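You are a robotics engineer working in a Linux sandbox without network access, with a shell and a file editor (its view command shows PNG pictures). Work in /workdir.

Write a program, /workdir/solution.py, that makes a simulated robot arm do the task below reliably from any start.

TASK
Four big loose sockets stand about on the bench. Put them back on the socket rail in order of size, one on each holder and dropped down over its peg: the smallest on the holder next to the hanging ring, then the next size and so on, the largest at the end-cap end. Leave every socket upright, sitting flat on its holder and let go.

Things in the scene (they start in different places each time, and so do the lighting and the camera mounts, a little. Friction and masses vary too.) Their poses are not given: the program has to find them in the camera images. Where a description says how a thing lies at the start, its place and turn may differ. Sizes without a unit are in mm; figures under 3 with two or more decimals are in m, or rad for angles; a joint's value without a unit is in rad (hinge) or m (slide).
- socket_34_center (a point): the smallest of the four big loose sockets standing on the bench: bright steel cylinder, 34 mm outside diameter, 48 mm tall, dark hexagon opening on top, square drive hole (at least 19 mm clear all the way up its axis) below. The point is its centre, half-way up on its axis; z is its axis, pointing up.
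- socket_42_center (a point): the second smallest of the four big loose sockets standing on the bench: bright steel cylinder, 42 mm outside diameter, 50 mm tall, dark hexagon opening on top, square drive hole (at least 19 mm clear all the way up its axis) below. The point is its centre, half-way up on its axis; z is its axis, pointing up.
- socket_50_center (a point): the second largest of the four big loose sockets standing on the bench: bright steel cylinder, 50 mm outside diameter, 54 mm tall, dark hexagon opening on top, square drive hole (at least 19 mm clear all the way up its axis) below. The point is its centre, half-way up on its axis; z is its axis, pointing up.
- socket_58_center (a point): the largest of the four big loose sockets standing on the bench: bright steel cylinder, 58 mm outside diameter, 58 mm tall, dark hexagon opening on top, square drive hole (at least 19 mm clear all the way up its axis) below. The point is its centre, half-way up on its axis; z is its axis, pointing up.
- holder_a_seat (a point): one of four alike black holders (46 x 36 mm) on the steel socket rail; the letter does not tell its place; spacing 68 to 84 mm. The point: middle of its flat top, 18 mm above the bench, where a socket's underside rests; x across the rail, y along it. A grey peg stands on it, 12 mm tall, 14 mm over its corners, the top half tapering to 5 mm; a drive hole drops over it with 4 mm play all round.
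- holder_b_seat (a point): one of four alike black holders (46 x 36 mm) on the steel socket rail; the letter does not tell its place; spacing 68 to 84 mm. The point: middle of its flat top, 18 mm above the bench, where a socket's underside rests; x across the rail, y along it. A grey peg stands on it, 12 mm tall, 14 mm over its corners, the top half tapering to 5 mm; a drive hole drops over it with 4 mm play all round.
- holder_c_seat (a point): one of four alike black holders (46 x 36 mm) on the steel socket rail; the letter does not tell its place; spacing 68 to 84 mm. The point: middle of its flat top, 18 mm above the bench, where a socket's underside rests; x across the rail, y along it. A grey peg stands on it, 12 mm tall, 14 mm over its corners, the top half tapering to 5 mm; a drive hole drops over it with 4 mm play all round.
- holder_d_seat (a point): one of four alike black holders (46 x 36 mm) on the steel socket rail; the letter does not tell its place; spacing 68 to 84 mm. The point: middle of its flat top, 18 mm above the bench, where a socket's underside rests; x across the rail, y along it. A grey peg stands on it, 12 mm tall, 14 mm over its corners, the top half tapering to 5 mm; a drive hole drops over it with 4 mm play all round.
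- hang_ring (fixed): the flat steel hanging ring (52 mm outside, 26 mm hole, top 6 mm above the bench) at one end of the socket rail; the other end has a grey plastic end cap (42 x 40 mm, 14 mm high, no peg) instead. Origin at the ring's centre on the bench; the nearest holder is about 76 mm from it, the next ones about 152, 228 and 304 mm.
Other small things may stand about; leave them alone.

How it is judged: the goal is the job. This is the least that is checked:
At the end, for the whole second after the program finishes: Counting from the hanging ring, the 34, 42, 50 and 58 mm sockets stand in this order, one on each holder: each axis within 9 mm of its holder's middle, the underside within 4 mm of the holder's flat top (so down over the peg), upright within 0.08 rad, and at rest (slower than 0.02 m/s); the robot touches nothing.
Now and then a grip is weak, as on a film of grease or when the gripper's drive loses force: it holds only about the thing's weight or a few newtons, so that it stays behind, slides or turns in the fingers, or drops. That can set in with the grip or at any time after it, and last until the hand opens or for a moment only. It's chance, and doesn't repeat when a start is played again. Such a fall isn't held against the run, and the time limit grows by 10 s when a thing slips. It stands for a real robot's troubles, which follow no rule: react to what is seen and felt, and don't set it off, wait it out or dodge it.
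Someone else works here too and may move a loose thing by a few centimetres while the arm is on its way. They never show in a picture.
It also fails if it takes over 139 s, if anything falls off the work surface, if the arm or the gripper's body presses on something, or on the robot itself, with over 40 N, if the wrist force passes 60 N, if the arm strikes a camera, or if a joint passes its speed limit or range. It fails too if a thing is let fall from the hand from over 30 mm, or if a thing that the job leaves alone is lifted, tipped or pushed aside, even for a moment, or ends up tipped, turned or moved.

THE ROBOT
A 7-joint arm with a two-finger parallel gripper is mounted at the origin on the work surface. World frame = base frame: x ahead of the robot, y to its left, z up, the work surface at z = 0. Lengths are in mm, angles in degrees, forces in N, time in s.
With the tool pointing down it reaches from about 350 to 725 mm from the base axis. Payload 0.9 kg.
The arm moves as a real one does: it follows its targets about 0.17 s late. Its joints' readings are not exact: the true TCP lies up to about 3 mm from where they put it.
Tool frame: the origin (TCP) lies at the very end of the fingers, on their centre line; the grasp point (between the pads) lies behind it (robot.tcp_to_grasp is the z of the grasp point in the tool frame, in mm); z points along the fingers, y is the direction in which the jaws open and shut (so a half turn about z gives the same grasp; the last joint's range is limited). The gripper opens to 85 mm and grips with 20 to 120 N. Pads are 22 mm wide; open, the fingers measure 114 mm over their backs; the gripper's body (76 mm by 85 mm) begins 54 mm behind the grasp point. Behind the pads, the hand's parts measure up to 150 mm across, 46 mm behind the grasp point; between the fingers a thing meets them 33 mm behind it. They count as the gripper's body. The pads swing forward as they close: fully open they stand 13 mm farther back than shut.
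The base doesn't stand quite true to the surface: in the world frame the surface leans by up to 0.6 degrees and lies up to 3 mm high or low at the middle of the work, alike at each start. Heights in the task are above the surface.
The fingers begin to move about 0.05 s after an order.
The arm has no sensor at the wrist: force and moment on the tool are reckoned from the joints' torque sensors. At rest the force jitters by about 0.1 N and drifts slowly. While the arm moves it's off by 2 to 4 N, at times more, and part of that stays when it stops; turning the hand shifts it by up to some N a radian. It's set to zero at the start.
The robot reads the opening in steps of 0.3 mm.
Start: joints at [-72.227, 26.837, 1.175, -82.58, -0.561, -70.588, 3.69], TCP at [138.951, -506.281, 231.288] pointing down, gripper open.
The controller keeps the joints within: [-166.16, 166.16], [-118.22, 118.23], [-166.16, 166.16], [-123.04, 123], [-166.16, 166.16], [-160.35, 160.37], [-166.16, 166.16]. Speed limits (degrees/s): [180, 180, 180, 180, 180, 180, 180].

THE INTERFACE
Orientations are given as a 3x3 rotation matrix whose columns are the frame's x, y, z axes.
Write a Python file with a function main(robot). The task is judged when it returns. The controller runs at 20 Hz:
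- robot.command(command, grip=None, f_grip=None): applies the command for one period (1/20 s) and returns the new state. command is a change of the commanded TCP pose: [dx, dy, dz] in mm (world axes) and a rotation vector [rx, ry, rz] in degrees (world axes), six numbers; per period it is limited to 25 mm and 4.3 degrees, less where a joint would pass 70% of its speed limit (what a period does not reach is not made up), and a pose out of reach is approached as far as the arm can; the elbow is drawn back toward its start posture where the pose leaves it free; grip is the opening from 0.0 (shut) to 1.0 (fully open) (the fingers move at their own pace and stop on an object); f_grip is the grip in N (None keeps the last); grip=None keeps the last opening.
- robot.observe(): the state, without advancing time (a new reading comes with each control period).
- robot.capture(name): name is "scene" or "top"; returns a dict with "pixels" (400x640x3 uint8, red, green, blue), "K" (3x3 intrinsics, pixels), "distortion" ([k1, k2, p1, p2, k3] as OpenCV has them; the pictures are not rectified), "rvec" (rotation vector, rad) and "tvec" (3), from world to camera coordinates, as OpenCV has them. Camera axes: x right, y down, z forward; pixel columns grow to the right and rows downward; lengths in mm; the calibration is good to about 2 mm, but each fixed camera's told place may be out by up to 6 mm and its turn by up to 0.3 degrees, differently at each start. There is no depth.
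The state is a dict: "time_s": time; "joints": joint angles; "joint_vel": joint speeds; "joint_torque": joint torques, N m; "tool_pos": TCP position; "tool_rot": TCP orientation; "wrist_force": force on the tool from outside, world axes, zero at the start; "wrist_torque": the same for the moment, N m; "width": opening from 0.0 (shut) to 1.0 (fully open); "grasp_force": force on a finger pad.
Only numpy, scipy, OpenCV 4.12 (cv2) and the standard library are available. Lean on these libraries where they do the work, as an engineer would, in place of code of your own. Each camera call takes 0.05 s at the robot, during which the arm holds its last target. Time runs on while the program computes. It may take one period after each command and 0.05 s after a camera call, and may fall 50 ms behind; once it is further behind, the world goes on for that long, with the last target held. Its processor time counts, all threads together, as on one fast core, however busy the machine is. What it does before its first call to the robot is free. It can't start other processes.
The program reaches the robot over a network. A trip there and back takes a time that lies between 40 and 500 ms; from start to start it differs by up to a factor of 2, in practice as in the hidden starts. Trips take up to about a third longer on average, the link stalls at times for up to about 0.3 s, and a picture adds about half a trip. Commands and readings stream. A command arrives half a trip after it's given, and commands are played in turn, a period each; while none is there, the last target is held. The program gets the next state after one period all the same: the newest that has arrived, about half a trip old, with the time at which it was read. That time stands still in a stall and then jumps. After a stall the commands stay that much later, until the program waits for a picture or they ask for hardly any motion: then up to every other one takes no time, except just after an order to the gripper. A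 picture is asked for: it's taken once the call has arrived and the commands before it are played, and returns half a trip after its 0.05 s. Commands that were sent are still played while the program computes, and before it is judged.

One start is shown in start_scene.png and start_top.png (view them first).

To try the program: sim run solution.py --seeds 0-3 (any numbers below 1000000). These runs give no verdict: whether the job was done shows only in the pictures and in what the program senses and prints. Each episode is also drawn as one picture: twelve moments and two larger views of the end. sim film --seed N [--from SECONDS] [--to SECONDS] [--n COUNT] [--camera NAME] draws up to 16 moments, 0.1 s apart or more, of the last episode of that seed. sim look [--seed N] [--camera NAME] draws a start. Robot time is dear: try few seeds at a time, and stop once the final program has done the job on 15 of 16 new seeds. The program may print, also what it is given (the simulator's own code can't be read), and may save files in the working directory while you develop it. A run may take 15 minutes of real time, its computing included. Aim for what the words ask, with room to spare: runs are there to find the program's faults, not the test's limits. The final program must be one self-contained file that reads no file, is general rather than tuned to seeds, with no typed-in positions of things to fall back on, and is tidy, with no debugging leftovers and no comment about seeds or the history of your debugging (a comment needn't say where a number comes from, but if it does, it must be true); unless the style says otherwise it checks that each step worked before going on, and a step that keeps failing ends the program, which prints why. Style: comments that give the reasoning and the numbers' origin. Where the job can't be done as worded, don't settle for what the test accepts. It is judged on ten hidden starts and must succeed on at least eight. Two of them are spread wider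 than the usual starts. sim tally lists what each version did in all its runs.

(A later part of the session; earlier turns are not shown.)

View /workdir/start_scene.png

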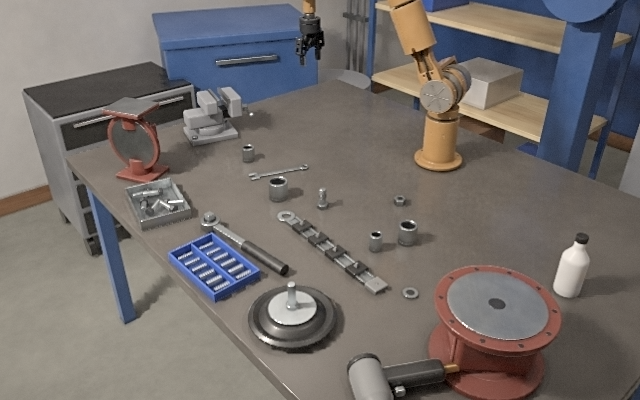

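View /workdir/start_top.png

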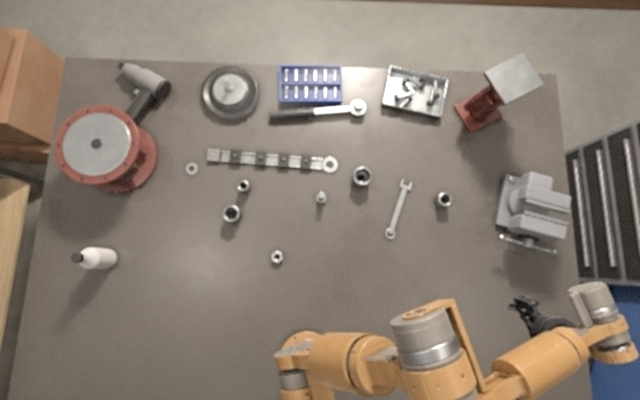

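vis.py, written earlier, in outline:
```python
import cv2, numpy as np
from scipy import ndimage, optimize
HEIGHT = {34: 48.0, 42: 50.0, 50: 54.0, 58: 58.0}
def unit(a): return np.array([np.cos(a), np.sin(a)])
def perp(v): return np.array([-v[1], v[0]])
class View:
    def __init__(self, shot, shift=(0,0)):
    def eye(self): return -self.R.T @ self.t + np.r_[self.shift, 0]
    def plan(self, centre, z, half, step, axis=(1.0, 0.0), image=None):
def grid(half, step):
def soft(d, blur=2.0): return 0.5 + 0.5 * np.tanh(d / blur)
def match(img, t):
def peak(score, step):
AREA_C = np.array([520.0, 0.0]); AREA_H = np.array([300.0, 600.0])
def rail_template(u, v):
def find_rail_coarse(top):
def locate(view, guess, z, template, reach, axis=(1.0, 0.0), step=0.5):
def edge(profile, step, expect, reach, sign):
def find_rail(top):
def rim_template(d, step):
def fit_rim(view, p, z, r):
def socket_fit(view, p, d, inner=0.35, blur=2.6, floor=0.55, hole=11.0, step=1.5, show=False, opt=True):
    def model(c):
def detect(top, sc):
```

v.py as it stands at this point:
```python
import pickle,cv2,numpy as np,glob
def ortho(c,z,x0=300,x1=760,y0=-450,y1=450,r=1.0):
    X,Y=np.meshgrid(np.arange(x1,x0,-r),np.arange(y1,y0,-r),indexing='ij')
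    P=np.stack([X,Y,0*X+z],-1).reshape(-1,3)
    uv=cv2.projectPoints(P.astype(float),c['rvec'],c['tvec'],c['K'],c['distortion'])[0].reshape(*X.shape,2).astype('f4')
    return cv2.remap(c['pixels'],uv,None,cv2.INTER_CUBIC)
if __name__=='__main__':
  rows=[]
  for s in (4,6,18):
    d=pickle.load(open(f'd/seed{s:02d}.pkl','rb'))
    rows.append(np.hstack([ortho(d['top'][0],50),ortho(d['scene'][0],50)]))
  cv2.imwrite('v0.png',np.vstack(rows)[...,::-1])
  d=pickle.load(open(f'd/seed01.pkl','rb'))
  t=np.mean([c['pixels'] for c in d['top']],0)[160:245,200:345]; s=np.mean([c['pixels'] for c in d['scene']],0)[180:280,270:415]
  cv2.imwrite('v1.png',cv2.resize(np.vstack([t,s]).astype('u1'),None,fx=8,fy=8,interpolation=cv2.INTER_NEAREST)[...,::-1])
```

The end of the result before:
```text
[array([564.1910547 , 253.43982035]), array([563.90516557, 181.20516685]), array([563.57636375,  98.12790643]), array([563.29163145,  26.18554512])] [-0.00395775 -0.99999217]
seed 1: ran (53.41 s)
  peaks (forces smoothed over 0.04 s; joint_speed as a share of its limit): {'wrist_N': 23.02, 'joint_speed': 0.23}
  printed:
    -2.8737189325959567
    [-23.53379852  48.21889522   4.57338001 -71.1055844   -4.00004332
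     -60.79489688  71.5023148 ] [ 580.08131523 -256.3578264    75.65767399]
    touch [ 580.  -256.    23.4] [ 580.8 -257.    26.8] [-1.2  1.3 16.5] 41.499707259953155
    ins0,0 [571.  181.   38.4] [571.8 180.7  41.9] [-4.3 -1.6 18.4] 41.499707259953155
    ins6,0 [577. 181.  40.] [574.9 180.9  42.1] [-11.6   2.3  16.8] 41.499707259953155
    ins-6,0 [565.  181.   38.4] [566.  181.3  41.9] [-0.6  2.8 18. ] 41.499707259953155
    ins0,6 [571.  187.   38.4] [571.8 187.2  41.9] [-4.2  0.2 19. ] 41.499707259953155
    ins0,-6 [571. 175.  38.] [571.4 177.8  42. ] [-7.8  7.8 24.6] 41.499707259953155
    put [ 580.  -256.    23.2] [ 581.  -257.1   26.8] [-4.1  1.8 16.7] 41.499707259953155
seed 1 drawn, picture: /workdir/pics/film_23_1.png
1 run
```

```bash
cd /workdir; cat > t8.py <<'E'
import pickle,numpy as np,cv2
np.set_printoptions(precision=1,suppress=True,linewidth=200,floatmode='fixed',sign=' ')
log,shots=pickle.load(open('e1.pkl','rb'))
last=None;n=0
for i,(tag,p,s) in enumerate(log):
    if tag in('grip','lift') and i%2==0 or tag in ('touch','ins6,0','ins-6,0') and i%3==0 or i%12==0 and tag in('go','down','carry','lift2','put'):
        print(tag,'%.2f'%s['time_s'],p,s['tool_pos']-p,s['wrist_force'],(s['wrist_torque']*100),'%.1f %.1f'%(s['width']*85,s['grasp_force']))
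cv2.imwrite('v0.png',cv2.resize(np.vstack([np.hstack([t['pixels'][60:300,150:500],s['pixels'][60:300,150:500]]) for n,p,t,s in shots[:4]])[...,::-1],None,fx=2,fy=2,interpolation=cv2.INTER_CUBIC))
cv2.imwrite('v1.png',np.hstack([x['pixels'] for x in shots[-1][2:]])[...,::-1])
E
python3 t8.py
```

View /workdir/v0.png

View /workdir/v1.png

```text
go 0.03 [ 139.4 -505.9  230.6] [-0.5 -0.0  0.0] [-0.0 -0.0  0.1] [-0.8 -0.7  0.5] 84.9 0.0
go 0.63 [ 221.1 -496.3  225.4] [-43.3  -7.6   3.7] [-0.1  0.4 -0.0] [-1.9  0.2  2.0] 84.9 0.0
go 1.23 [ 393.3 -430.2  214.3] [-67.9 -35.0   5.5] [-1.1  0.2  1.4] [-11.6   3.6  -8.3] 84.9 0.0
go 1.83 [ 536.6 -311.4  203.8] [-43.6 -45.8   4.4] [-2.2 -0.6 -0.1] [  0.7   3.7 -17.9] 84.9 0.0
go 2.42 [ 580.0 -256.0  198.9] [-5.3 -8.2  2.3] [-0.5  1.3 -0.4] [  6.5   0.5 -10.1] 84.9 0.0
go 3.03 [ 580.0 -256.0   91.3] [ 1.7 -0.3 47.3] [ 0.6  1.1  1.4] [-8.0  1.7  1.2] 84.9 0.0
go 3.62 [ 580.0 -256.0   75.0] [ 0.6 -0.5  1.6] [-0.1  1.5  0.8] [-1.2  1.9 -3.1] 84.9 0.0
go 4.22 [ 580.0 -256.0   75.0] [ 0.1 -0.4  0.7] [-0.3  1.9  0.2] [ 1.6  0.8 -7.6] 84.9 0.0
down 5.08 [ 580.0 -256.0   42.9] [ 0.1 -0.2 16.9] [-0.4  0.6  1.1] [-5.9  3.5 -4.2] 84.9 0.0
down 5.67 [ 580.0 -256.0   26.0] [-0.0 -0.1  1.3] [-0.8  0.9  1.6] [-12.2   7.1 -10.6] 84.9 0.0
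grip 6.08 [ 580.0 -256.0   26.0] [ 0.1 -0.3  0.7] [-1.0  0.5  2.0] [-14.1   7.5  -9.8] 84.9 0.0
grip 6.18 [ 580.0 -256.0   26.0] [ 0.1 -0.3  0.7] [-1.2  0.5  1.9] [-13.1   7.1  -9.9] 72.8 0.0
grip 6.28 [ 580.0 -256.0   26.0] [ 0.1 -0.4  0.6] [-1.3  0.6  2.0] [-13.1   8.5 -10.6] 60.0 0.0
grip 6.38 [ 580.0 -256.0   26.0] [ 0.4 -0.4  0.6] [-1.1  0.4  2.1] [-11.6   1.8 -12.1] 43.6 0.1
grip 6.48 [ 580.0 -256.0   26.0] [ 0.5 -0.5  0.8] [-0.5  1.0 10.6] [ -9.8 -11.4 -10.7] 41.5 25.6
grip 6.58 [ 580.0 -256.0   26.0] [ 0.5 -0.5  0.8] [-0.5  0.9 10.3] [ -9.2 -14.8 -10.7] 41.5 25.6
grip 6.67 [ 580.0 -256.0   26.0] [ 0.5 -0.5  0.8] [-0.3  0.9 10.0] [ -9.6 -14.7 -10.6] 41.5 25.6
grip 6.78 [ 580.0 -256.0   26.0] [ 0.5 -0.5  0.8] [-0.3  0.8 10.0] [ -9.2 -16.2 -11.4] 41.5 25.6
grip 6.88 [ 580.0 -256.0   26.0] [ 0.5 -0.5  0.8] [-0.3  1.1  9.9] [ -9.4 -18.1 -10.2] 41.5 25.6
grip 6.97 [ 580.0 -256.0   26.0] [ 0.5 -0.5  0.8] [-0.4  0.8  9.8] [-11.0 -20.3 -11.3] 41.5 25.5
grip 7.07 [ 580.0 -256.0   26.0] [ 0.5 -0.5  0.8] [-0.0  1.0  9.6] [-10.3 -21.8 -10.3] 41.5 25.5
grip 7.18 [ 580.0 -256.0   26.0] [ 0.5 -0.5  0.8] [-0.2  0.7  9.4] [-11.8 -22.7 -11.6] 41.5 25.5
grip 7.28 [ 580.0 -256.0   26.0] [ 0.5 -0.5  0.8] [ 0.1  0.7  9.3] [-11.1 -24.3 -10.0] 41.5 25.5
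grip 7.38 [ 580.0 -256.0   26.0] [ 0.5 -0.5  0.8] [ 0.0  1.0  9.2] [-11.3 -24.5 -11.0] 41.5 25.5
grip 7.47 [ 580.0 -256.0   26.0] [ 0.5 -0.5  0.8] [ 0.2  0.9  9.3] [-10.6 -25.9 -11.2] 41.5 25.5
lift 7.83 [ 580.0 -256.0   29.6] [ 0.5 -0.5 -2.8] [ 0.2  0.7  8.9] [-12.0 -28.3 -10.7] 41.5 25.5
lift 7.92 [ 580.0 -256.0   37.6] [  0.5  -0.5 -10.8] [ 0.2  0.7  9.0] [-12.0 -27.4 -10.2] 41.5 25.5
lift 8.03 [ 580.0 -256.0   44.1] [ -1.1   0.0 -16.8] [-0.8  0.5 -2.6] [-5.1  5.3 -6.9] 41.5 25.7
lift 8.12 [ 580.0 -256.0   45.0] [ -3.4   0.7 -13.7] [-0.6  0.7 -3.2] [ 1.7  7.1 -5.0] 41.5 25.7
lift 8.23 [ 580.0 -256.0   45.0] [-2.0 -0.2 -5.5] [-0.4  1.8 -3.0] [ 8.5 -1.9 -8.0] 41.5 25.8
lift 8.32 [ 580.0 -256.0   45.0] [-0.8 -0.8 -1.5] [-0.6  0.4 -2.6] [ 1.4  0.0 -6.5] 41.5 25.8
lift 8.43 [ 580.0 -256.0   45.0] [-0.7 -0.6 -0.4] [-0.9  0.7 -3.3] [ 5.9  1.8 -9.7] 41.5 25.8
lift 8.53 [ 580.0 -256.0   45.0] [-0.6 -0.6 -0.1] [-1.1  0.4 -3.0] [  5.0   1.6 -10.3] 41.5 25.8
lift 8.63 [ 580.0 -256.0   45.0] [-0.4 -0.6  0.2] [-1.4  0.4 -2.8] [  1.7   4.1 -10.6] 41.5 25.8
lift 8.72 [ 580.0 -256.0   45.0] [-0.1 -0.2  0.4] [-1.1  0.5 -3.1] [  3.9   2.8 -11.7] 41.5 25.8
lift 8.82 [ 580.0 -256.0   45.0] [ 0.1  0.1  0.5] [-1.4  0.3 -2.8] [  2.2   3.7 -11.6] 41.5 25.8
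lift 8.93 [ 580.0 -256.0   45.0] [ 0.2  0.2  0.5] [-1.5  0.3 -2.9] [  2.0   4.3 -12.3] 41.5 25.8
lift 9.03 [ 580.0 -256.0   45.0] [ 0.2  0.1  0.6] [-1.3  0.3 -3.0] [  2.8   3.8 -11.7] 41.5 25.8
touch 9.22 [ 580.0 -256.0   45.0] [ 0.1 -0.3  0.6] [-1.1  0.3 -2.6] [ -0.8   3.6 -10.4] 41.5 25.8
touch 9.38 [ 580.0 -256.0   45.0] [ 0.1 -0.4  0.6] [-1.3 -0.0 -2.5] [  0.5   4.2 -10.8] 41.5 25.8
touch 9.53 [ 580.0 -256.0   45.0] [ 0.1 -0.4  0.6] [-1.3  0.3 -2.7] [  0.3   4.5 -10.6] 41.5 25.8
touch 9.68 [ 580.0 -256.0   44.2] [ 0.1 -0.4  1.4] [-1.3  0.4 -2.7] [ -0.1   3.5 -10.2] 41.5 25.8
touch 9.82 [ 580.0 -256.0   43.0] [ 0.1 -0.4  2.6] [-1.3  0.3 -2.6] [  0.2   4.1 -10.4] 41.5 25.8
touch 9.97 [ 580.0 -256.0   41.8] [ 0.1 -0.4  3.8] [-1.2  0.3 -2.6] [  0.2   4.2 -10.0] 41.5 25.8
touch 10.13 [ 580.0 -256.0   40.6] [ 1.1 -0.7  5.0] [-1.2  0.4 -1.9] [-4.1  5.0 -9.0] 41.5 25.8
touch 10.28 [ 580.0 -256.0   39.4] [ 1.5 -0.8  4.6] [-0.5  0.1 -2.0] [-6.7  4.7 -6.0] 41.5 25.8
touch 10.43 [ 580.0 -256.0   38.2] [ 1.2 -0.6  3.6] [-0.2  0.2 -1.2] [-10.7   4.3  -2.6] 41.5 25.8
touch 10.57 [ 580.0 -256.0   37.0] [ 0.6 -0.3  2.8] [ 0.1  0.5 -1.3] [-10.0   3.3   0.9] 41.5 25.8
touch 10.72 [ 580.0 -256.0   35.8] [ 0.4 -0.2  2.5] [ 0.5  0.2 -1.7] [-10.1   2.4   3.9] 41.5 25.8
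touch 10.88 [ 580.0 -256.0   34.6] [ 0.3 -0.1  2.4] [ 1.0  0.5 -1.4] [-11.1   0.4   6.9] 41.5 25.8
touch 11.03 [ 580.0 -256.0   33.4] [ 0.3  0.0  2.4] [ 1.2  0.8 -1.6] [-7.0  0.7  6.8] 41.5 25.8
touch 11.18 [ 580.0 -256.0   32.2] [ 0.3  0.1  2.3] [ 1.0  0.6 -1.7] [-7.5  0.8  6.5] 41.5 25.8
touch 11.33 [ 580.0 -256.0   31.0] [ 0.2 -0.0  2.3] [ 0.8  0.2 -1.8] [-7.7  1.0  6.6] 41.5 25.8
touch 11.47 [ 580.0 -256.0   29.8] [ 0.0 -0.4  2.4] [ 1.1 -0.1 -1.8] [-7.3  0.4  9.4] 41.5 25.8
touch 11.62 [ 580.0 -256.0   28.6] [-0.1 -0.5  2.4] [ 1.2  0.1 -2.1] [-6.8 -0.8  9.1] 41.5 25.8
touch 11.78 [ 580.0 -256.0   27.4] [-0.1 -0.6  2.4] [ 1.0  0.2 -2.5] [-2.4 -0.8  7.0] 41.5 25.8
touch 11.93 [ 580.0 -256.0   26.2] [-0.1 -0.7  2.4] [ 1.0 -0.5 -2.3] [-3.9 -2.0  9.2] 41.5 25.8
touch 12.07 [ 580.0 -256.0   25.0] [-0.1 -0.5  2.4] [ 0.9 -0.8 -2.2] [-6.0 -0.3 10.0] 41.5 25.8
touch 12.23 [ 580.0 -256.0   23.8] [ 0.2 -0.6  3.1] [-0.6  0.2  4.2] [  2.5  16.0   6.2] 41.5 26.2
touch 12.38 [ 580.0 -256.0   23.4] [ 0.5 -0.8  3.4] [-1.8  1.1 11.0] [ 16.8  43.2   3.9] 41.5 26.7
touch 12.53 [ 580.0 -256.0   23.4] [ 0.7 -1.0  3.4] [-2.3  1.5 13.7] [ 16.6  57.0   1.6] 41.5 26.9
touch 12.68 [ 580.0 -256.0   23.4] [ 0.8 -1.0  3.4] [-2.4  1.7 14.1] [ 17.0  58.3   2.5] 41.5 26.9
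touch 12.83 [ 580.0 -256.0   23.4] [ 0.8 -1.0  3.4] [-2.6  1.7 14.1] [ 18.1  59.2   0.9] 41.5 26.9
touch 12.97 [ 580.0 -256.0   23.4] [ 0.8 -1.0  3.4] [-2.4  1.7 14.0] [ 16.6  58.6   0.0] 41.5 26.9
lift2 13.13 [ 580.0 -256.0   32.4] [ 0.8 -1.0 -5.6] [-2.6  1.6 14.4] [16.5 58.6 -0.5] 41.5 26.9
lift2 13.73 [ 580.0 -256.0  129.0] [ -0.9  -0.3 -28.5] [-0.2  1.6 -4.2] [20.3 -4.8 -4.5] 41.5 25.8
carry 14.32 [ 601.0 -182.5  130.0] [-11.7 -47.5   1.3] [-1.0 -0.8 -3.1] [-1.3  1.8 -7.3] 41.5 25.8
carry 14.93 [ 613.1    8.9  130.0] [  3.3 -73.8   0.8] [-1.2  0.5 -2.3] [ -1.1   3.2 -13.8] 41.5 25.8
carry 15.53 [ 579.1  159.9  130.0] [ 13.9 -40.2   0.9] [ 0.0  0.1 -3.7] [10.7 -1.9  1.7] 41.5 25.8
carry 16.12 [ 571.0  181.0  130.0] [ 0.4 -1.1  0.7] [-1.5 -0.8 -2.7] [-0.9  4.1 -7.0] 41.5 25.8
carry 16.97 [ 571.0  181.0   85.3] [ 1.3 -0.0 35.1] [-1.6 -0.4 -1.0] [ -7.6   6.4 -14.4] 41.5 25.8
carry 17.52 [ 571.0  181.0   64.0] [ 0.1 -0.3  1.5] [ 0.4  0.3 -2.7] [-0.6  0.4  1.1] 41.5 25.8
ins6,0 22.77 [ 574.0  181.0   62.0] [-4.9 -1.4 -8.5] [ 1.0  0.1 -2.9] [ 5.0 -2.5  7.9] 41.5 25.8
ins6,0 22.93 [ 577.0  181.0   62.0] [-5.0 -0.5 -0.9] [ 0.3  0.8 -3.5] [ 5.4  0.6  0.6] 41.5 25.8
ins6,0 23.07 [ 577.0  181.0   62.0] [-0.8  1.0  2.6] [-0.7  2.0 -2.0] [  1.4   3.1 -12.6] 41.5 25.8
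ins6,0 23.22 [ 577.0  181.0   62.0] [-0.1  0.3  1.9] [-0.1  1.4 -2.2] [-0.9  2.6 -7.0] 41.5 25.8
ins6,0 23.37 [ 577.0  181.0   62.0] [-0.1 -0.1  1.1] [-0.3  1.4 -1.8] [-3.6  3.7 -6.6] 41.5 25.8
ins6,0 23.52 [ 577.0  181.0   60.8] [-0.0 -0.3  2.0] [ 0.0  1.7 -1.8] [-3.2  3.3 -5.7] 41.5 25.8
ins6,0 23.67 [ 577.0  181.0   59.6] [-0.2 -0.4  2.5] [-0.0  1.7 -1.7] [-2.9  2.9 -4.7] 41.5 25.8
ins6,0 23.82 [ 577.0  181.0   58.4] [-0.1 -0.4  2.7] [ 0.2  1.4 -1.3] [-5.8  2.0  0.1] 41.5 25.8
ins6,0 23.98 [ 577.0  181.0   57.2] [ 0.7 -0.1  2.9] [ 0.4  1.3 -1.9] [-3.7  1.9 -0.8] 41.5 25.8
ins6,0 24.11 [ 577.0  181.0   56.0] [ 1.2  0.1  3.2] [ 0.1  1.1 -2.1] [-0.9  0.4 -2.3] 41.5 25.8
ins6,0 24.27 [ 577.0  181.0   54.8] [ 0.6 -0.1  2.7] [-0.1  1.2 -1.4] [-6.5  5.5 -2.5] 41.5 25.8
ins6,0 24.42 [ 577.0  181.0   53.6] [ 0.3 -0.1  2.5] [-0.2  1.5 -1.8] [-3.6  4.4 -5.1] 41.5 25.8
ins6,0 24.57 [ 577.0  181.0   52.4] [ 0.1 -0.1  2.4] [-0.0  1.2 -1.9] [-4.0  2.5 -2.5] 41.5 25.8
ins6,0 24.72 [ 577.0  181.0   51.2] [ 0.1 -0.1  2.4] [-0.0  1.9 -1.7] [-3.8  3.6 -2.9] 41.5 25.8
ins6,0 24.87 [ 577.0  181.0   50.0] [ 0.0 -0.2  2.4] [-0.2  1.2 -1.4] [-4.1  9.4 -1.9] 41.5 25.8
ins6,0 25.02 [ 577.0  181.0   48.8] [-0.2 -0.2  2.3] [-0.8  1.7 -0.4] [ 6.3 31.4 -0.3] 41.5 25.9
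ins6,0 25.16 [ 577.0  181.0   47.6] [-0.5 -0.2  2.4] [-2.0  2.3  0.6] [14.2 62.2 -0.9] 41.5 26.0
ins6,0 25.32 [ 577.0  181.0   46.4] [-0.8 -0.2  2.3] [-3.9  3.2  2.8] [ 28.8 111.3  -2.8] 41.5 26.2
ins6,0 25.48 [ 577.0  181.0   45.2] [-1.1 -0.3  2.3] [-5.7  4.2  4.0] [ 46.0 145.1  -5.0] 41.5 26.4
ins6,0 25.62 [ 577.0  181.0   44.0] [-1.5 -0.3  2.2] [-6.3  4.6 -0.3] [ 63.1 152.6  -4.5] 41.5 26.2
ins6,0 25.77 [ 577.0  181.0   42.8] [-2.1 -0.5  1.4] [-5.4  4.3  0.1] [ 51.6 143.3  -0.7] 41.5 26.2
ins6,0 25.93 [ 577.0  181.0   41.6] [-2.2 -0.5  1.3] [-5.5  4.4 -0.1] [ 53.3 145.9  -3.5] 41.5 26.2
ins6,0 26.07 [ 577.0  181.0   40.4] [-2.2 -0.4  1.8] [-7.7  5.0  5.5] [ 64.3 182.6  -1.7] 41.5 26.6
ins6,0 26.23 [ 577.0  181.0   40.0] [-2.1 -0.2  2.1] [-10.3   4.5  12.1] [ 44.5 227.7  -4.9] 41.5 27.1
ins6,0 26.37 [ 577.0  181.0   40.0] [-2.1 -0.1  2.1] [-11.4   4.2  14.5] [ 36.1 250.2  -6.8] 41.5 27.3
ins6,0 26.52 [ 577.0  181.0   40.0] [-2.1 -0.1  2.1] [-11.6   4.0  14.9] [ 34.1 255.8  -6.7] 41.5 27.4
ins6,0 26.68 [ 577.0  181.0   40.0] [-2.1 -0.1  2.1] [-11.7   3.8  15.1] [ 33.7 256.8  -7.4] 41.5 27.4
ins6,0 26.80 [ 577.0  181.0   40.0] [-2.1 -0.1  2.1] [-11.9   3.7  15.1] [ 31.8 257.7  -7.4] 41.5 27.4
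ins6,0 26.98 [ 577.0  181.0   48.6] [-2.1 -0.1 -6.5] [-11.7   3.8  15.0] [ 30.9 256.6  -7.0] 41.5 27.4
ins6,0 27.12 [ 577.0  181.0   60.9] [ -2.1  -0.1 -18.8] [-11.6   3.9  15.1] [ 30.6 255.9  -6.1] 41.5 27.4
ins-6,0 27.27 [ 574.0  181.0   62.0] [  0.3  -0.6 -18.5] [-0.5  2.1 -4.8] [ 23.4  25.9   3.7] 41.5 25.9
ins-6,0 27.42 [ 565.8  181.0   62.0] [10.3 -0.4 -6.8] [ 0.5  1.5 -3.9] [17.7 -8.4 -3.6] 41.5 26.0
ins-6,0 27.57 [ 565.0  181.0   62.0] [11.2 -1.3  0.2] [ 0.4  1.2 -3.7] [ 16.6 -11.5  -6.5] 41.5 26.0
ins-6,0 27.72 [ 565.0  181.0   62.0] [ 3.4 -1.7  0.7] [ 0.5  0.8 -2.9] [ 1.6  2.0  5.4] 41.5 26.0
ins-6,0 27.87 [ 565.0  181.0   62.0] [ 0.8 -0.7  0.8] [ 0.7  1.0 -2.6] [ 0.7 -0.7  5.9] 41.5 26.0
ins-6,0 28.02 [ 565.0  181.0   61.6] [ 0.3 -0.5  1.0] [ 1.0  1.0 -2.7] [ 0.3 -2.1  5.3] 41.5 26.0
ins-6,0 28.18 [ 565.0  181.0   60.4] [ 0.2 -0.4  2.1] [ 1.3  0.7 -2.7] [ 1.9 -1.9  7.3] 41.5 26.0
ins-6,0 28.32 [ 565.0  181.0   59.2] [ 0.3 -0.3  3.1] [ 1.4  0.7 -2.6] [ 2.2 -2.6  7.6] 41.5 26.0
ins-6,0 28.48 [ 565.0  181.0   58.0] [ 0.6 -0.2  4.0] [ 1.3  0.4 -2.5] [-2.5 -1.9  8.4] 41.5 26.0
ins-6,0 28.62 [ 565.0  181.0   56.8] [ 0.7 -0.1  4.5] [ 1.1  0.6 -2.5] [ 0.5 -1.6  8.3] 41.5 26.0
ins-6,0 28.77 [ 565.0  181.0   55.6] [ 0.3 -0.3  3.4] [ 1.0  0.5 -2.8] [ 4.1 -2.2  5.9] 41.5 26.0
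ins-6,0 28.92 [ 565.0  181.0   54.4] [ 0.1 -0.3  2.8] [ 0.8  0.9 -3.2] [ 5.1 -3.0  4.1] 41.5 26.0
ins-6,0 29.07 [ 565.0  181.0   53.2] [ 0.1 -0.4  2.5] [ 1.0  1.2 -2.6] [ 3.5 -2.0  5.0] 41.5 26.0
ins-6,0 29.22 [ 565.0  181.0   52.0] [ 0.1 -0.4  2.5] [ 1.2  1.5 -3.0] [ 7.6 -4.2  5.7] 41.5 26.0
ins-6,0 29.37 [ 565.0  181.0   50.8] [ 0.1 -0.4  2.5] [ 0.6  1.6 -2.8] [ 2.6 -1.3  2.9] 41.5 26.0
ins-6,0 29.52 [ 565.0  181.0   49.6] [ 0.0 -0.3  2.4] [ 0.7  1.4 -2.4] [ 1.7 -1.1  2.3] 41.5 26.0
ins-6,0 29.68 [ 565.0  181.0   48.4] [ 0.0 -0.3  2.4] [ 1.0  1.3 -2.6] [-0.1 -0.6  3.5] 41.5 26.0
ins-6,0 29.82 [ 565.0  181.0   47.2] [ 0.0 -0.3  2.4] [ 0.7  0.8 -2.6] [ 2.2 -2.1  2.6] 41.5 26.0
ins-6,0 29.98 [ 565.0  181.0   46.0] [ 0.3 -0.2  2.5] [ 0.8  1.1 -2.2] [  5.0 -12.3   0.2] 41.5 26.0
ins-6,0 30.12 [ 565.0  181.0   44.8] [ 0.5 -0.1  2.8] [ 0.9  1.0 -1.4] [  3.5 -22.2  -2.7] 41.5 26.0
ins-6,0 30.27 [ 565.0  181.0   43.6] [ 0.8 -0.0  2.8] [ 2.3  1.7 -2.2] [ 13.7 -47.8  -0.9] 41.5 26.0
ins-6,0 30.42 [ 565.0  181.0   42.4] [ 0.9  0.0  2.8] [ 3.3  2.4 -1.9] [ 19.5 -65.2   1.2] 41.5 26.1
ins-6,0 30.56 [ 565.0  181.0   41.2] [ 0.9 -0.0  2.9] [ 4.1  2.9 -1.6] [ 24.4 -78.8   0.9] 41.5 26.1
ins-6,0 30.72 [ 565.0  181.0   40.0] [ 0.9 -0.0  2.9] [ 5.0  3.4 -1.5] [ 31.1 -97.7   0.5] 41.5 26.1
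ins-6,0 30.87 [ 565.0  181.0   38.8] [ 0.9  0.1  3.2] [ 4.7  3.9  3.9] [ 39.3 -85.4   2.7] 41.5 26.5
ins-6,0 31.02 [ 565.0  181.0   38.4] [ 1.0  0.3  3.5] [  2.1   4.1  11.5] [ 34.4 -28.0  -0.3] 41.5 27.0
ins-6,0 31.18 [ 565.0  181.0   38.4] [ 1.0  0.3  3.5] [  0.8   4.0  14.7] [24.4 -0.1 -1.8] 41.5 27.3
ins-6,0 31.32 [ 565.0  181.0   38.4] [ 1.0  0.3  3.5] [  0.4   3.9  15.1] [25.9  7.3 -2.8] 41.5 27.3
ins-6,0 31.47 [ 565.0  181.0   38.4] [ 1.0  0.3  3.5] [  0.3   3.7  15.2] [25.4  7.9 -2.3] 41.5 27.3
ins-6,0 31.62 [ 565.0  181.0   38.4] [ 1.0  0.3  3.5] [  0.3   3.9  15.2] [24.9  8.7 -2.8] 41.5 27.3
ins-6,0 31.77 [ 565.0  181.0   45.7] [ 1.0  0.3 -3.8] [  0.5   3.7  15.2] [25.5  7.0 -3.4] 41.5 27.3
ins-6,0 31.93 [ 565.0  181.0   58.5] [  0.9   0.2 -16.5] [ 7.0  3.9  0.4] [  44.5 -128.9    6.8] 41.5 26.3
put 45.42 [ 580.0 -256.0   32.0] [-0.2 -0.5  3.6] [ 1.5  0.9 -2.5] [-5.8  0.2 11.0] 41.5 26.3
put 46.02 [ 580.0 -256.0   29.2] [ 0.2 -0.3  2.7] [ 0.4  0.2 -2.6] [-0.7  0.8  1.4] 41.5 26.3
put 46.62 [ 580.0 -256.0   24.4] [ 0.0 -0.3  2.6] [-0.8  0.0  0.5] [-2.5  8.4 -3.4] 41.5 26.6
put 47.22 [ 580.0 -256.0   23.2] [ 0.9 -1.0  3.6] [-3.2  2.3 14.3] [25.2 61.2 -5.0] 41.5 27.5
put 47.82 [ 580.0 -256.0   23.2] [ 0.2 -0.7  0.6] [ 1.0 -0.0  1.1] [-10.0   2.1   4.6] 71.2 0.0
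put 48.42 [ 580.0 -256.0   23.2] [-0.0 -0.6  0.4] [ 0.9  0.3  1.5] [-10.3   1.1   5.2] 84.9 0.0
put 49.02 [ 580.0 -256.0  125.4] [ -1.6   0.3 -65.2] [ 0.6 -1.4 -0.3] [-5.3 -1.0  6.6] 84.9 0.0
```

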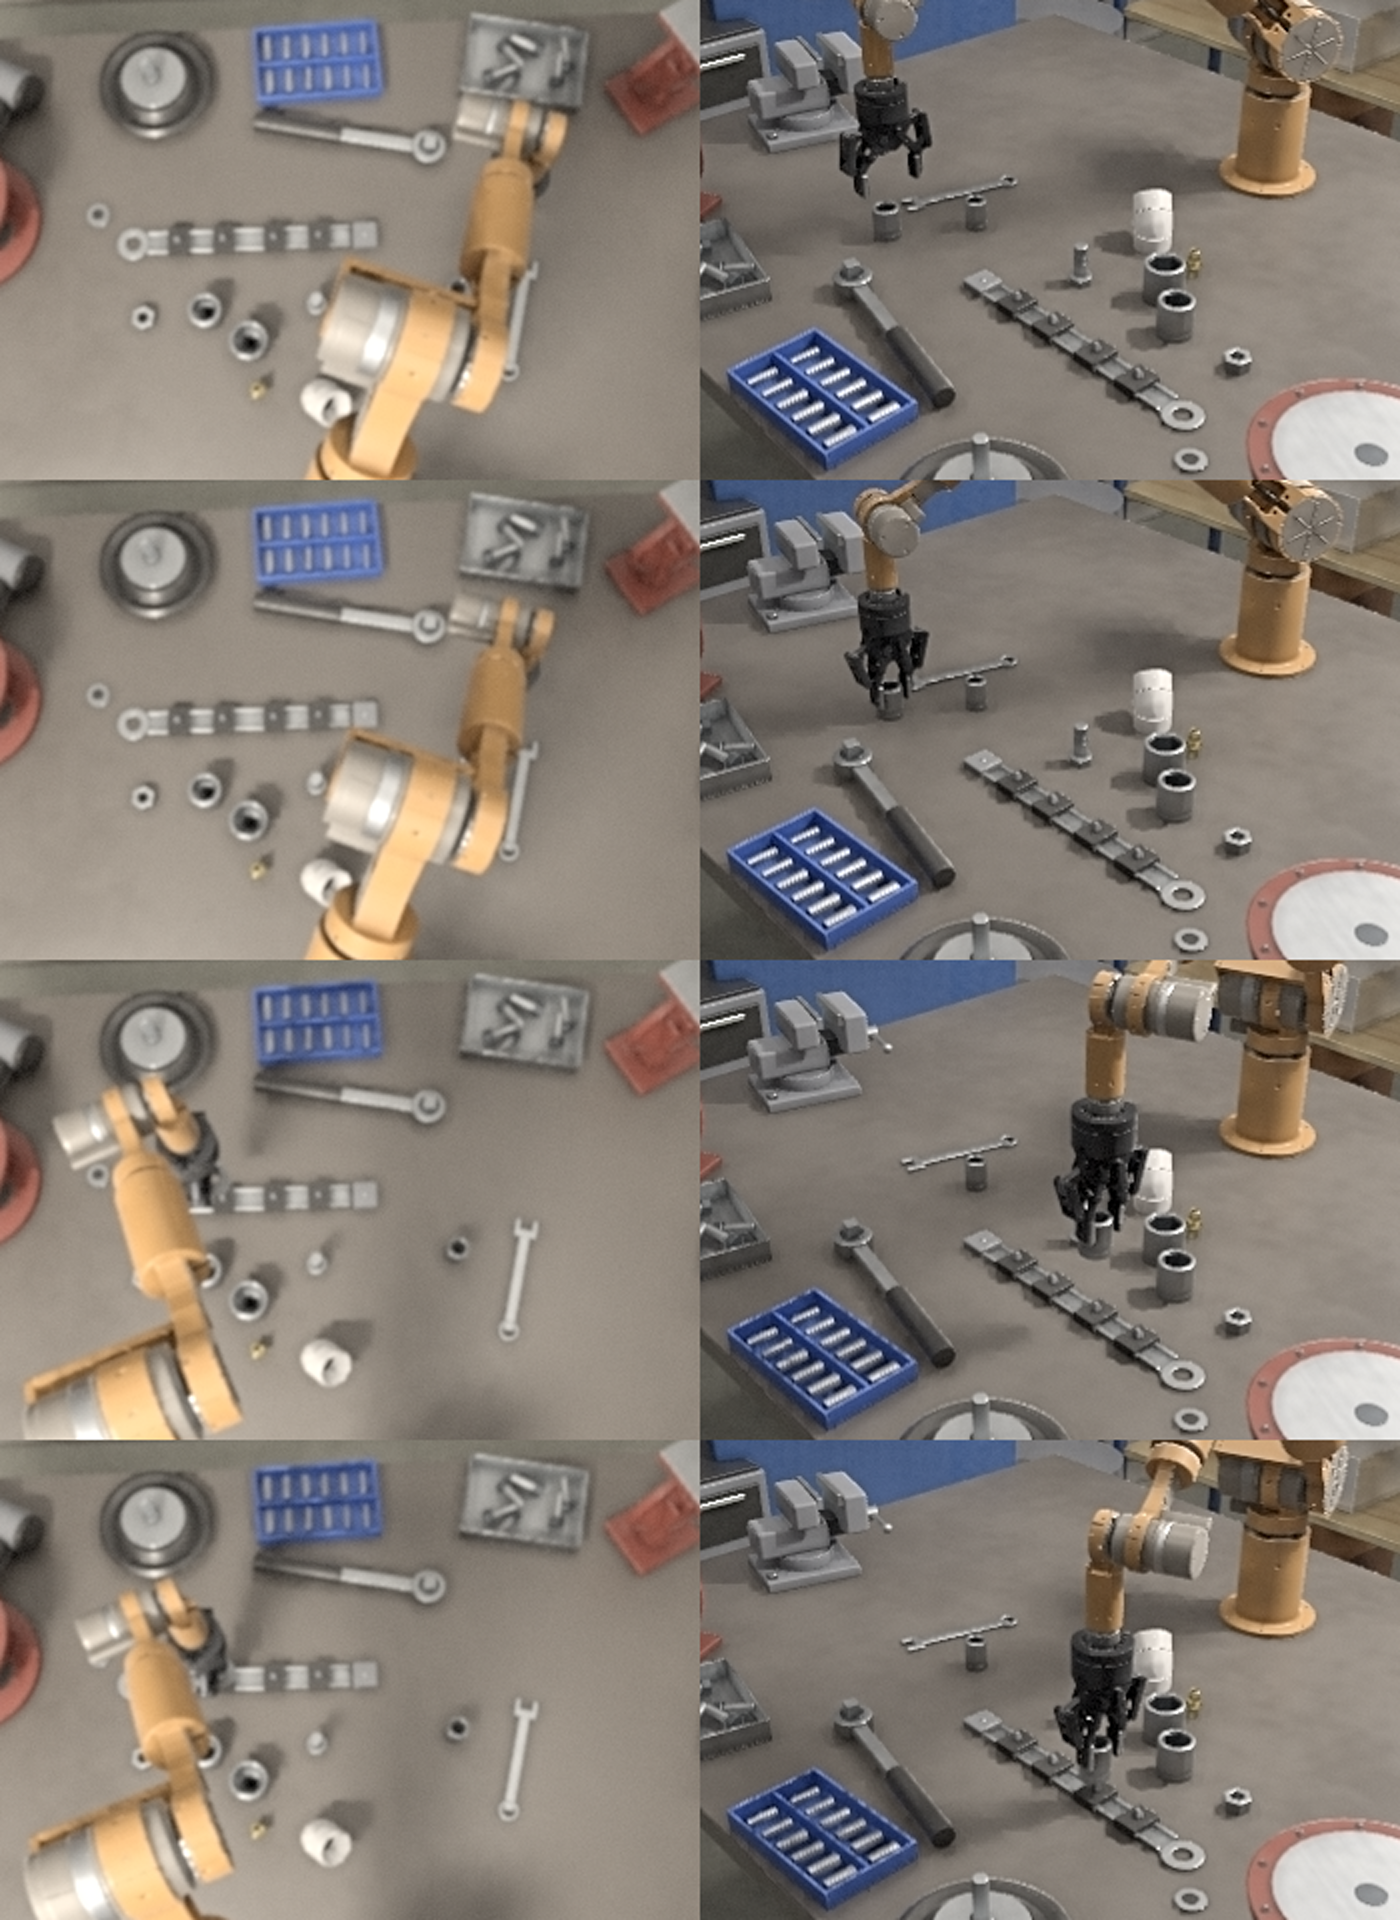

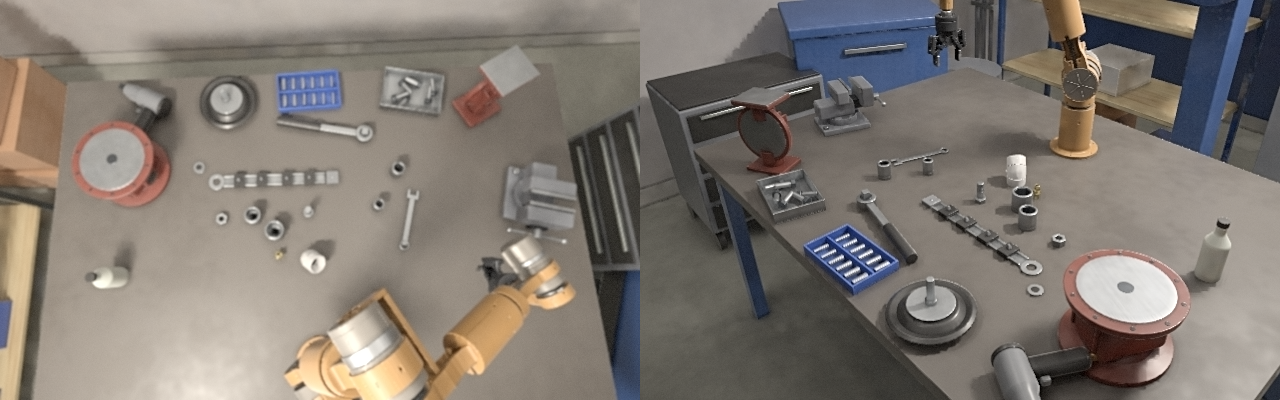

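```bash
cd /workdir; cat > t9.py <<'E'
from vis import *
import pickle,time
np.set_printoptions(precision=2,suppress=True,linewidth=200)
def T(d,step,depth):
    u,v=grid(d/2+6,step); r=np.hypot(u,v)
    t=np.exp(-.5*((r-(d/2-2.7))/3.2)**2)-depth*soft(d/2-7-r,2.5)
    w=soft(d/2+6-r,1); return (t-(t*w).sum()/w.sum())*w
DEP={34:2.,42:1.4,50:1.,58:.6}
for s in range(22):
    d=pickle.load(open(f'd/seed{s:02d}.pkl','rb'))
    top,sc=View(d['top'][0]),View(d['scene'][0])
    ring,axis,along,dbg,off,wid=find_rail(top)
    u,v=grid(30,.5); TT=soft(6.5 - abs(np.hypot(u, v) - 19.5))
    r2,_=locate(sc,ring,6,TT,35); sc.shift=ring-r2
    M=np.array([match(top.plan(AREA_C,h,AREA_H,2),T(D,2,DEP[D])) for D,h in HEIGHT.items()]); S=M.max(0)
    print(s)
    for k in range(8):
        i=np.unravel_index(S.argmax(), S.shape); cv2.circle(S,(int(i[1]),int(i[0])),16,-1,-1)
        p=AREA_C + 2 * (np.array(i) - np.array(S.shape) // 2)
        q=np.array([locate(top,p,h,T(D,1,DEP[D]),5,step=1)[1] for D,h in HEIGHT.items()]); D=list(HEIGHT)[q.argmax()]
        if q.max()<.66: continue
        im=top.plan(p,HEIGHT[D],40,2); u,v=grid(40,2); r=np.hypot(u,v); bg=np.median(im[r>D/2+6])
        e=top.eye; p17=p+(p-e[:2])*(HEIGHT[D]-17)/(e[2]-HEIGHT[D])
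        g,q2=locate(sc,p,HEIGHT[D],T(D,1,1.5),11,step=1); g,q3=locate(sc,p17,17,T(34,1,1.5),11,step=1)
        print('  ',p,D,q,'dark %.2f rim %.2f sc %.2f nut %.2f'%(im[r<D/2-5].min()/bg,np.median(im[abs(r-D/2+3)<2])/bg,q2,q3), 'RING' if np.linalg.norm(p-ring)<30 else '')
E
OMP_NUM_THREADS=1 python3 t9.py > t9.txt; grep -E '\] 34 ' t9.txt | sort -k12 | awk '{print}' | sed 's/  */ /g' | sort -t'k' -k2; grep -vE '\] 34 ' t9.txt | grep dark | sed 's/  */ /g' | sort -t']' -k2
```

```text
 [ 494. -108.] 34 [0.78 0.35 0.17 0.03] dark -0.02 rim 1.31 sc 0.79 nut 0.20 
 [468. 158.] 34 [0.73 0.42 0.18 0.05] dark -0.03 rim 1.19 sc 0.78 nut 0.26 
 [ 566. -396.] 34 [0.79 0.44 0.26 0.16] dark 0.01 rim 1.11 sc 0.74 nut 0.19 
 [ 452. -320.] 34 [0.76 0.38 0.21 0.11] dark 0.04 rim 1.15 sc 0.75 nut 0.18 
 [494. 76.] 34 [0.84 0.41 0.21 0.1 ] dark 0.05 rim 1.34 sc 0.76 nut 0.21 
 [462. 14.] 34 [0.75 0.46 0.29 0.15] dark 0.07 rim 1.07 sc 0.78 nut 0.16 
 [558. 286.] 34 [0.76 0.48 0.28 0.14] dark 0.08 rim 1.10 sc 0.90 nut 0.29 
 [428. -66.] 34 [0.82 0.42 0.22 0.07] dark 0.08 rim 1.16 sc 0.85 nut 0.27 
 [482. -84.] 34 [0.83 0.55 0.39 0.24] dark 0.10 rim 1.16 sc 0.77 nut 0.15 
 [396. 164.] 34 [0.74 0.31 0.15 0.06] dark 0.10 rim 1.20 sc 0.76 nut 0.25 
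 [566. 398.] 34 [0.75 0.38 0.2 0.05] dark 0.10 rim 1.27 sc 0.87 nut 0.34 
 [ 484. -306.] 34 [0.8 0.48 0.27 0.18] dark 0.11 rim 1.15 sc 0.75 nut 0.24 
 [ 536. -322.] 34 [0.76 0.5 0.35 0.25] dark 0.12 rim 1.04 sc 0.74 nut 0.20 
 [432. -68.] 34 [0.73 0.31 0.23 0.12] dark 0.14 rim 1.19 sc 0.83 nut 0.21 
 [544. 450.] 34 [0.78 0.38 0.15 0.05] dark 0.14 rim 1.37 sc 0.07 nut 0.12 
 [ 464. -186.] 34 [0.86 0.53 0.39 0.34] dark 0.18 rim 1.03 sc 0.77 nut 0.23 
 [444. 8.] 34 [ 0.78 0.35 0.12 -0.03] dark 0.22 rim 1.33 sc 0.81 nut 0.19 
 [590. 272.] 34 [0.71 0.57 0.38 0.53] dark 0.25 rim 1.11 sc 0.38 nut 0.20 
 [514. 346.] 34 [0.73 0.45 0.29 0.19] dark 0.26 rim 1.12 sc 0.78 nut 0.28 
 [430. 294.] 34 [0.75 0.54 0.34 0.15] dark 0.29 rim 1.04 sc 0.87 nut 0.20 
 [520. 284.] 34 [0.79 0.55 0.36 0.27] dark 0.31 rim 1.08 sc 0.83 nut 0.27 
 [376. 216.] 34 [0.75 0.42 0.26 0.12] dark 0.34 rim 1.06 sc 0.79 nut 0.24 
 [ 804. -378.] 34 [0.67 0.66 0.51 0.35] dark 0.35 rim 0.90 sc 0.21 nut 0.38 
 [ 496. -410.] 34 [0.78 0.5 0.33 0.21] dark 0.35 rim 1.05 sc 0.64 nut 0.11 
 [548. 376.] 34 [ 0.67 0.08 -0.04 -0.05] dark 0.58 rim 1.41 sc 0.09 nut 0.24 
 [604. 376.] 34 [0.79 0.26 0.1 0.05] dark 0.60 rim 1.20 sc 0.61 nut 0.66 
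 [556. 376.] 34 [ 0.72 0.13 0.04 -0.02] dark 0.61 rim 1.30 sc 0.27 nut 0.52 
 [576. 366.] 34 [ 0.69 0.1 0.02 -0.01] dark 0.65 rim 1.30 sc 0.18 nut 0.30 
 [322. 136.] 34 [0.69 0.64 0.5 0.43] dark 0.66 rim 0.95 sc 0.09 nut 0.14 
 [618. 340.] 34 [0.74 0.25 0.09 0.07] dark 0.66 rim 1.20 sc 0.00 nut 0.15 
 [614. 354.] 34 [ 0.72 0.14 0.04 -0. ] dark 0.66 rim 1.23 sc 0.11 nut 0.64 
 [614. 362.] 34 [ 0.67 0.07 -0.03 -0.06] dark 0.68 rim 1.31 sc 0.29 nut 0.63 
 [560. 246.] 34 [0.79 0.71 0.29 0.02] dark 0.69 rim 1.48 sc 0.11 nut 0.62 RING
 [588. 276.] 34 [0.79 0.71 0.29 0.01] dark 0.70 rim 1.37 sc 0.14 nut 0.54 RING
 [588. 322.] 34 [ 0.71 0.17 0.02 -0.07] dark 0.71 rim 1.21 sc 0.27 nut 0.62 
 [ 592. -128.] 34 [0.81 0.68 0.28 0.02] dark 0.71 rim 1.46 sc 0.26 nut 0.68 RING
 [514. 258.] 34 [ 0.78 0.71 0.26 -0.02] dark 0.72 rim 1.36 sc 0.17 nut 0.59 RING
 [662. 82.] 34 [ 0.79 0.7 0.31 -0.02] dark 0.74 rim 1.38 sc 0.34 nut 0.68 RING
 [ 502. -144.] 34 [ 0.75 0.72 0.3 -0.01] dark 0.75 rim 1.27 sc 0.14 nut 0.50 RING
 [ 586. -150.] 34 [0.77 0.71 0.31 0.04] dark 0.75 rim 1.36 sc 0.49 nut 0.56 RING
 [ 514. -274.] 34 [ 0.75 0.71 0.31 -0. ] dark 0.75 rim 1.37 sc 0.05 nut 0.67 RING
 [ 606. -224.] 34 [0.72 0.69 0.3 0.07] dark 0.76 rim 1.31 sc 0.06 nut 0.49 RING
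 [628. -92.] 34 [ 0.75 0.69 0.27 -0.02] dark 0.76 rim 1.36 sc 0.17 nut 0.64 RING
 [614. 250.] 34 [ 0.83 0.64 0.28 -0. ] dark 0.76 rim 1.46 sc 0.17 nut 0.51 RING
 [574. 248.] 34 [ 0.8 0.69 0.27 -0.03] dark 0.76 rim 1.55 sc 0.02 nut 0.62 RING
 [ 550. -214.] 34 [0.77 0.7 0.28 0. ] dark 0.77 rim 1.37 sc 0.06 nut 0.65 RING
 [ 540. -168.] 34 [0.78 0.71 0.3 0.03] dark 0.78 rim 1.35 sc 0.11 nut 0.59 RING
 [ 532. -200.] 34 [ 0.82 0.62 0.28 -0.02] dark 0.78 rim 1.39 sc 0.32 nut 0.69 RING
 [ 522. -196.] 34 [ 0.78 0.68 0.27 -0.06] dark 0.78 rim 1.41 sc 0.31 nut 0.70 RING
 [622. 124.] 34 [0.77 0.72 0.28 0.04] dark 0.78 rim 1.44 sc 0.04 nut 0.67 RING
 [ 676. -148.] 34 [ 0.78 0.69 0.27 -0.03] dark 0.78 rim 1.49 sc 0.10 nut 0.68 RING
 [634. 298.] 34 [ 0.79 0.66 0.27 -0.03] dark 0.78 rim 1.50 sc 0.03 nut 0.48 RING
 [676. 166.] 34 [ 0.75 0.69 0.26 -0.09] dark 0.79 rim 1.30 sc 0.34 nut 0.63 RING
 [554. 320.] 34 [ 0.77 0.71 0.29 -0.02] dark 0.80 rim 1.24 sc 0.17 nut 0.65 RING
 [322. 98.] 42 [0.59 0.67 0.58 0.53] dark 0.47 rim 0.93 sc 0.22 nut 0.30 
 [450. 132.] 42 [0.59 0.69 0.67 0.69] dark -0.02 rim 1.12 sc 0.45 nut 0.21 
 [388. 140.] 42 [0.59 0.74 0.69 0.65] dark 0.05 rim 1.04 sc 0.49 nut 0.25 
 [ 804. -380.] 42 [0.61 0.66 0.53 0.37] dark 0.46 rim 0.97 sc 0.20 nut 0.30 
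 [ 492. -284.] 42 [0.61 0.8 0.47 0.29] dark 0.35 rim 1.16 sc 0.85 nut 0.22 
 [ 772. -520.] 42 [0.63 0.68 0.53 0.39] dark 0.56 rim 0.92 sc 0.32 nut 0.26 
 [ 410. -184.] 42 [0.63 0.68 0.66 0.38] dark 0.16 rim 1.01 sc 0.70 nut 0.18 
 [336. 98.] 42 [0.63 0.69 0.59 0.55] dark 0.59 rim 0.98 sc 0.27 nut 0.32 
 [310. 98.] 42 [0.65 0.68 0.6 0.5 ] dark 0.58 rim 0.98 sc 0.19 nut 0.27 
 [334. 100.] 42 [0.66 0.72 0.61 0.56] dark 0.65 rim 0.99 sc 0.26 nut 0.28 
 [300. 110.] 42 [0.66 0.73 0.66 0.53] dark 0.62 rim 0.98 sc 0.36 nut 0.20 
 [474. 364.] 42 [0.67 0.77 0.5 0.34] dark 0.11 rim 1.11 sc 0.85 nut 0.16 
 [ 380. -290.] 42 [0.67 0.79 0.41 0.31] dark 0.23 rim 1.17 sc 0.68 nut 0.23 
 [ 350. -258.] 42 [0.67 0.8 0.48 0.37] dark 0.33 rim 1.15 sc 0.76 nut 0.19 
 [326. 102.] 42 [0.68 0.73 0.6 0.48] dark 0.55 rim 0.98 sc 0.23 nut 0.33 
 [588. 122.] 42 [0.69 0.73 0.33 0.15] dark 0.81 rim 1.21 sc 0.06 nut 0.60 RING
 [326. 100.] 42 [0.7 0.7 0.58 0.51] dark 0.55 rim 0.97 sc 0.25 nut 0.29 
 [500. 192.] 42 [0.7 0.72 0.35 0.22] dark 0.13 rim 1.26 sc 0.84 nut 0.28 
 [540. 142.] 42 [0.7 0.8 0.41 0.24] dark 0.46 rim 1.16 sc 0.82 nut 0.19 
 [ 514. -270.] 42 [0.7 0.83 0.55 0.37] dark 0.13 rim 1.14 sc 0.76 nut 0.23 
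 [480. -68.] 42 [0.71 0.76 0.37 0.17] dark 0.24 rim 1.39 sc 0.80 nut 0.15 
 [458. 34.] 42 [0.71 0.82 0.43 0.22] dark 0.36 rim 1.20 sc 0.86 nut 0.17 
 [558. 164.] 42 [0.72 0.77 0.4 0.27] dark 0.26 rim 1.16 sc 0.88 nut 0.21 
 [456. -66.] 42 [0.72 0.78 0.41 0.25] dark 0.11 rim 1.18 sc 0.78 nut 0.17 
 [514. 90.] 42 [0.72 0.78 0.44 0.25] dark 0.17 rim 1.16 sc 0.88 nut 0.22 
 [406. 450.] 42 [0.72 0.78 0.5 0.34] dark 0.10 rim 1.06 sc 0.82 nut 0.03 
 [382. 268.] 42 [0.72 0.81 0.36 0.17] dark 0.02 rim 1.32 sc 0.84 nut 0.19 
 [ 466. -390.] 42 [0.72 0.84 0.46 0.4 ] dark 0.15 rim 1.16 sc 0.75 nut 0.27 
 [572. 202.] 42 [0.74 0.82 0.46 0.24] dark 0.16 rim 1.11 sc 0.80 nut 0.20 
 [430. -92.] 42 [0.75 0.82 0.41 0.2 ] dark 0.06 rim 1.31 sc 0.82 nut 0.19 
 [612. 326.] 42 [0.75 0.82 0.53 0.34] dark 0.01 rim 1.15 sc 0.83 nut 0.27 
 [498. 364.] 42 [0.76 0.84 0.36 0.23] dark 0.26 rim 1.58 sc 0.83 nut 0.25 
 [ 334. -278.] 42 [0.76 0.84 0.44 0.32] dark -0.04 rim 1.12 sc 0.75 nut 0.28 
 [ 580. -256.] 42 [0.76 0.84 0.46 0.31] dark 0.17 rim 1.15 sc 0.79 nut 0.25 
 [ 416. -396.] 42 [0.77 0.83 0.38 0.19] dark 0.10 rim 1.47 sc 0.80 nut 0.25 
 [436. 386.] 50 [0.46 0.71 0.83 0.51] dark 0.12 rim 1.18 sc 0.79 nut 0.28 
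 [376. 190.] 50 [0.48 0.69 0.74 0.49] dark 0.32 rim 1.12 sc 0.85 nut 0.18 
 [554. 244.] 50 [0.51 0.65 0.75 0.48] dark 0.22 rim 1.16 sc 0.80 nut 0.18 
 [518. 116.] 50 [0.51 0.69 0.74 0.5 ] dark -0.00 rim 1.12 sc 0.87 nut 0.02 
 [ 424. -152.] 50 [0.53 0.69 0.75 0.44] dark 0.27 rim 1.23 sc 0.73 nut 0.17 
 [392. 134.] 50 [0.53 0.72 0.78 0.42] dark 0.17 rim 1.43 sc 0.81 nut 0.18 
 [490. 294.] 50 [0.53 0.72 0.82 0.41] dark 0.20 rim 1.44 sc 0.79 nut 0.21 
 [442. 116.] 50 [0.53 0.75 0.77 0.48] dark 0.08 rim 1.20 sc 0.84 nut 0.07 
 [ 384. -412.] 50 [0.55 0.65 0.76 0.49] dark 0.04 rim 1.10 sc 0.80 nut 0.24 
 [ 524. -244.] 50 [0.55 0.72 0.83 0.48] dark 0.03 rim 1.34 sc 0.79 nut 0.07 
 [444. 174.] 50 [0.55 0.73 0.79 0.5 ] dark 0.12 rim 1.25 sc 0.87 nut 0.18 
 [ 432. -150.] 50 [0.57 0.73 0.78 0.4 ] dark 0.42 rim 1.22 sc 0.83 nut 0.11 
 [536. -18.] 50 [0.58 0.71 0.73 0.42] dark 0.18 rim 1.22 sc 0.87 nut 0.20 
 [ 372. -210.] 50 [0.59 0.57 0.74 0.69] dark -0.00 rim 1.12 sc 0.73 nut 0.20 
 [502. 22.] 50 [0.6 0.66 0.79 0.48] dark 0.09 rim 1.17 sc 0.84 nut 0.19 
 [516. 0.] 50 [0.61 0.65 0.72 0.38] dark 0.40 rim 1.20 sc 0.86 nut 0.18 
 [418. 148.] 50 [0.61 0.79 0.81 0.49] dark 0.01 rim 1.19 sc 0.89 nut 0.17 
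 [ 482. -230.] 50 [0.62 0.67 0.77 0.42] dark 0.20 rim 1.32 sc 0.70 nut 0.07 
 [426. 84.] 50 [0.63 0.74 0.76 0.37] dark 0.11 rim 1.38 sc 0.76 nut 0.23 
 [452. 340.] 50 [0.63 0.74 0.84 0.51] dark -0.01 rim 1.21 sc 0.88 nut 0.17 
 [444. 208.] 50 [0.7 0.7 0.71 0.42] dark 0.00 rim 1.20 sc 0.80 nut 0.13 
 [ 434. -132.] 58 [0.45 0.6 0.68 0.72] dark 0.25 rim 1.19 sc 0.81 nut 0.17 
 [ 530. -352.] 58 [0.46 0.54 0.59 0.72] dark 0.16 rim 1.16 sc 0.78 nut 0.25 
 [ 604. -324.] 58 [0.51 0.51 0.61 0.73] dark -0.01 rim 1.22 sc 0.87 nut 0.19 
 [ 392. -256.] 58 [0.51 0.61 0.63 0.78] dark 0.07 rim 1.36 sc 0.62 nut 0.11 
 [458. -66.] 58 [0.51 0.67 0.67 0.74] dark 0.29 rim 1.15 sc 0.82 nut 0.08 
 [ 360. -224.] 58 [0.52 0.58 0.66 0.75] dark 0.13 rim 1.17 sc 0.78 nut 0.29 
 [480. 268.] 58 [0.52 0.64 0.69 0.69] dark 0.26 rim 1.20 sc 0.84 nut 0.17 
 [532. 100.] 58 [0.52 0.66 0.63 0.76] dark 0.44 rim 1.24 sc 0.81 nut 0.17 
 [450. 410.] 58 [0.53 0.54 0.56 0.68] dark 0.39 rim 1.30 sc 0.84 nut 0.29 
 [ 414. -450.] 58 [0.54 0.5 0.59 0.79] dark 0.16 rim 1.30 sc 0.76 nut 0.25 
 [492. -82.] 58 [0.54 0.64 0.69 0.77] dark 0.01 rim 1.38 sc 0.83 nut 0.19 
 [ 442. -240.] 58 [0.57 0.55 0.7 0.74] dark 0.01 rim 1.16 sc 0.83 nut 0.12 
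 [ 564. -362.] 58 [0.59 0.43 0.53 0.75] dark 0.04 rim 1.27 sc 0.72 nut 0.20 
 [548. 116.] 58 [0.61 0.65 0.57 0.7 ] dark 0.17 rim 1.17 sc 0.82 nut 0.14 
 [604. 284.] 58 [0.64 0.5 0.59 0.77] dark 0.04 rim 1.37 sc 0.84 nut 0.14 
 [ 436. -222.] 58 [0.64 0.69 0.58 0.71] dark 0.13 rim 1.22 sc 0.74 nut 0.21 
 [ 602. -246.] 58 [0.68 0.63 0.61 0.78] dark 0.14 rim 1.33 sc 0.83 nut 0.24
```

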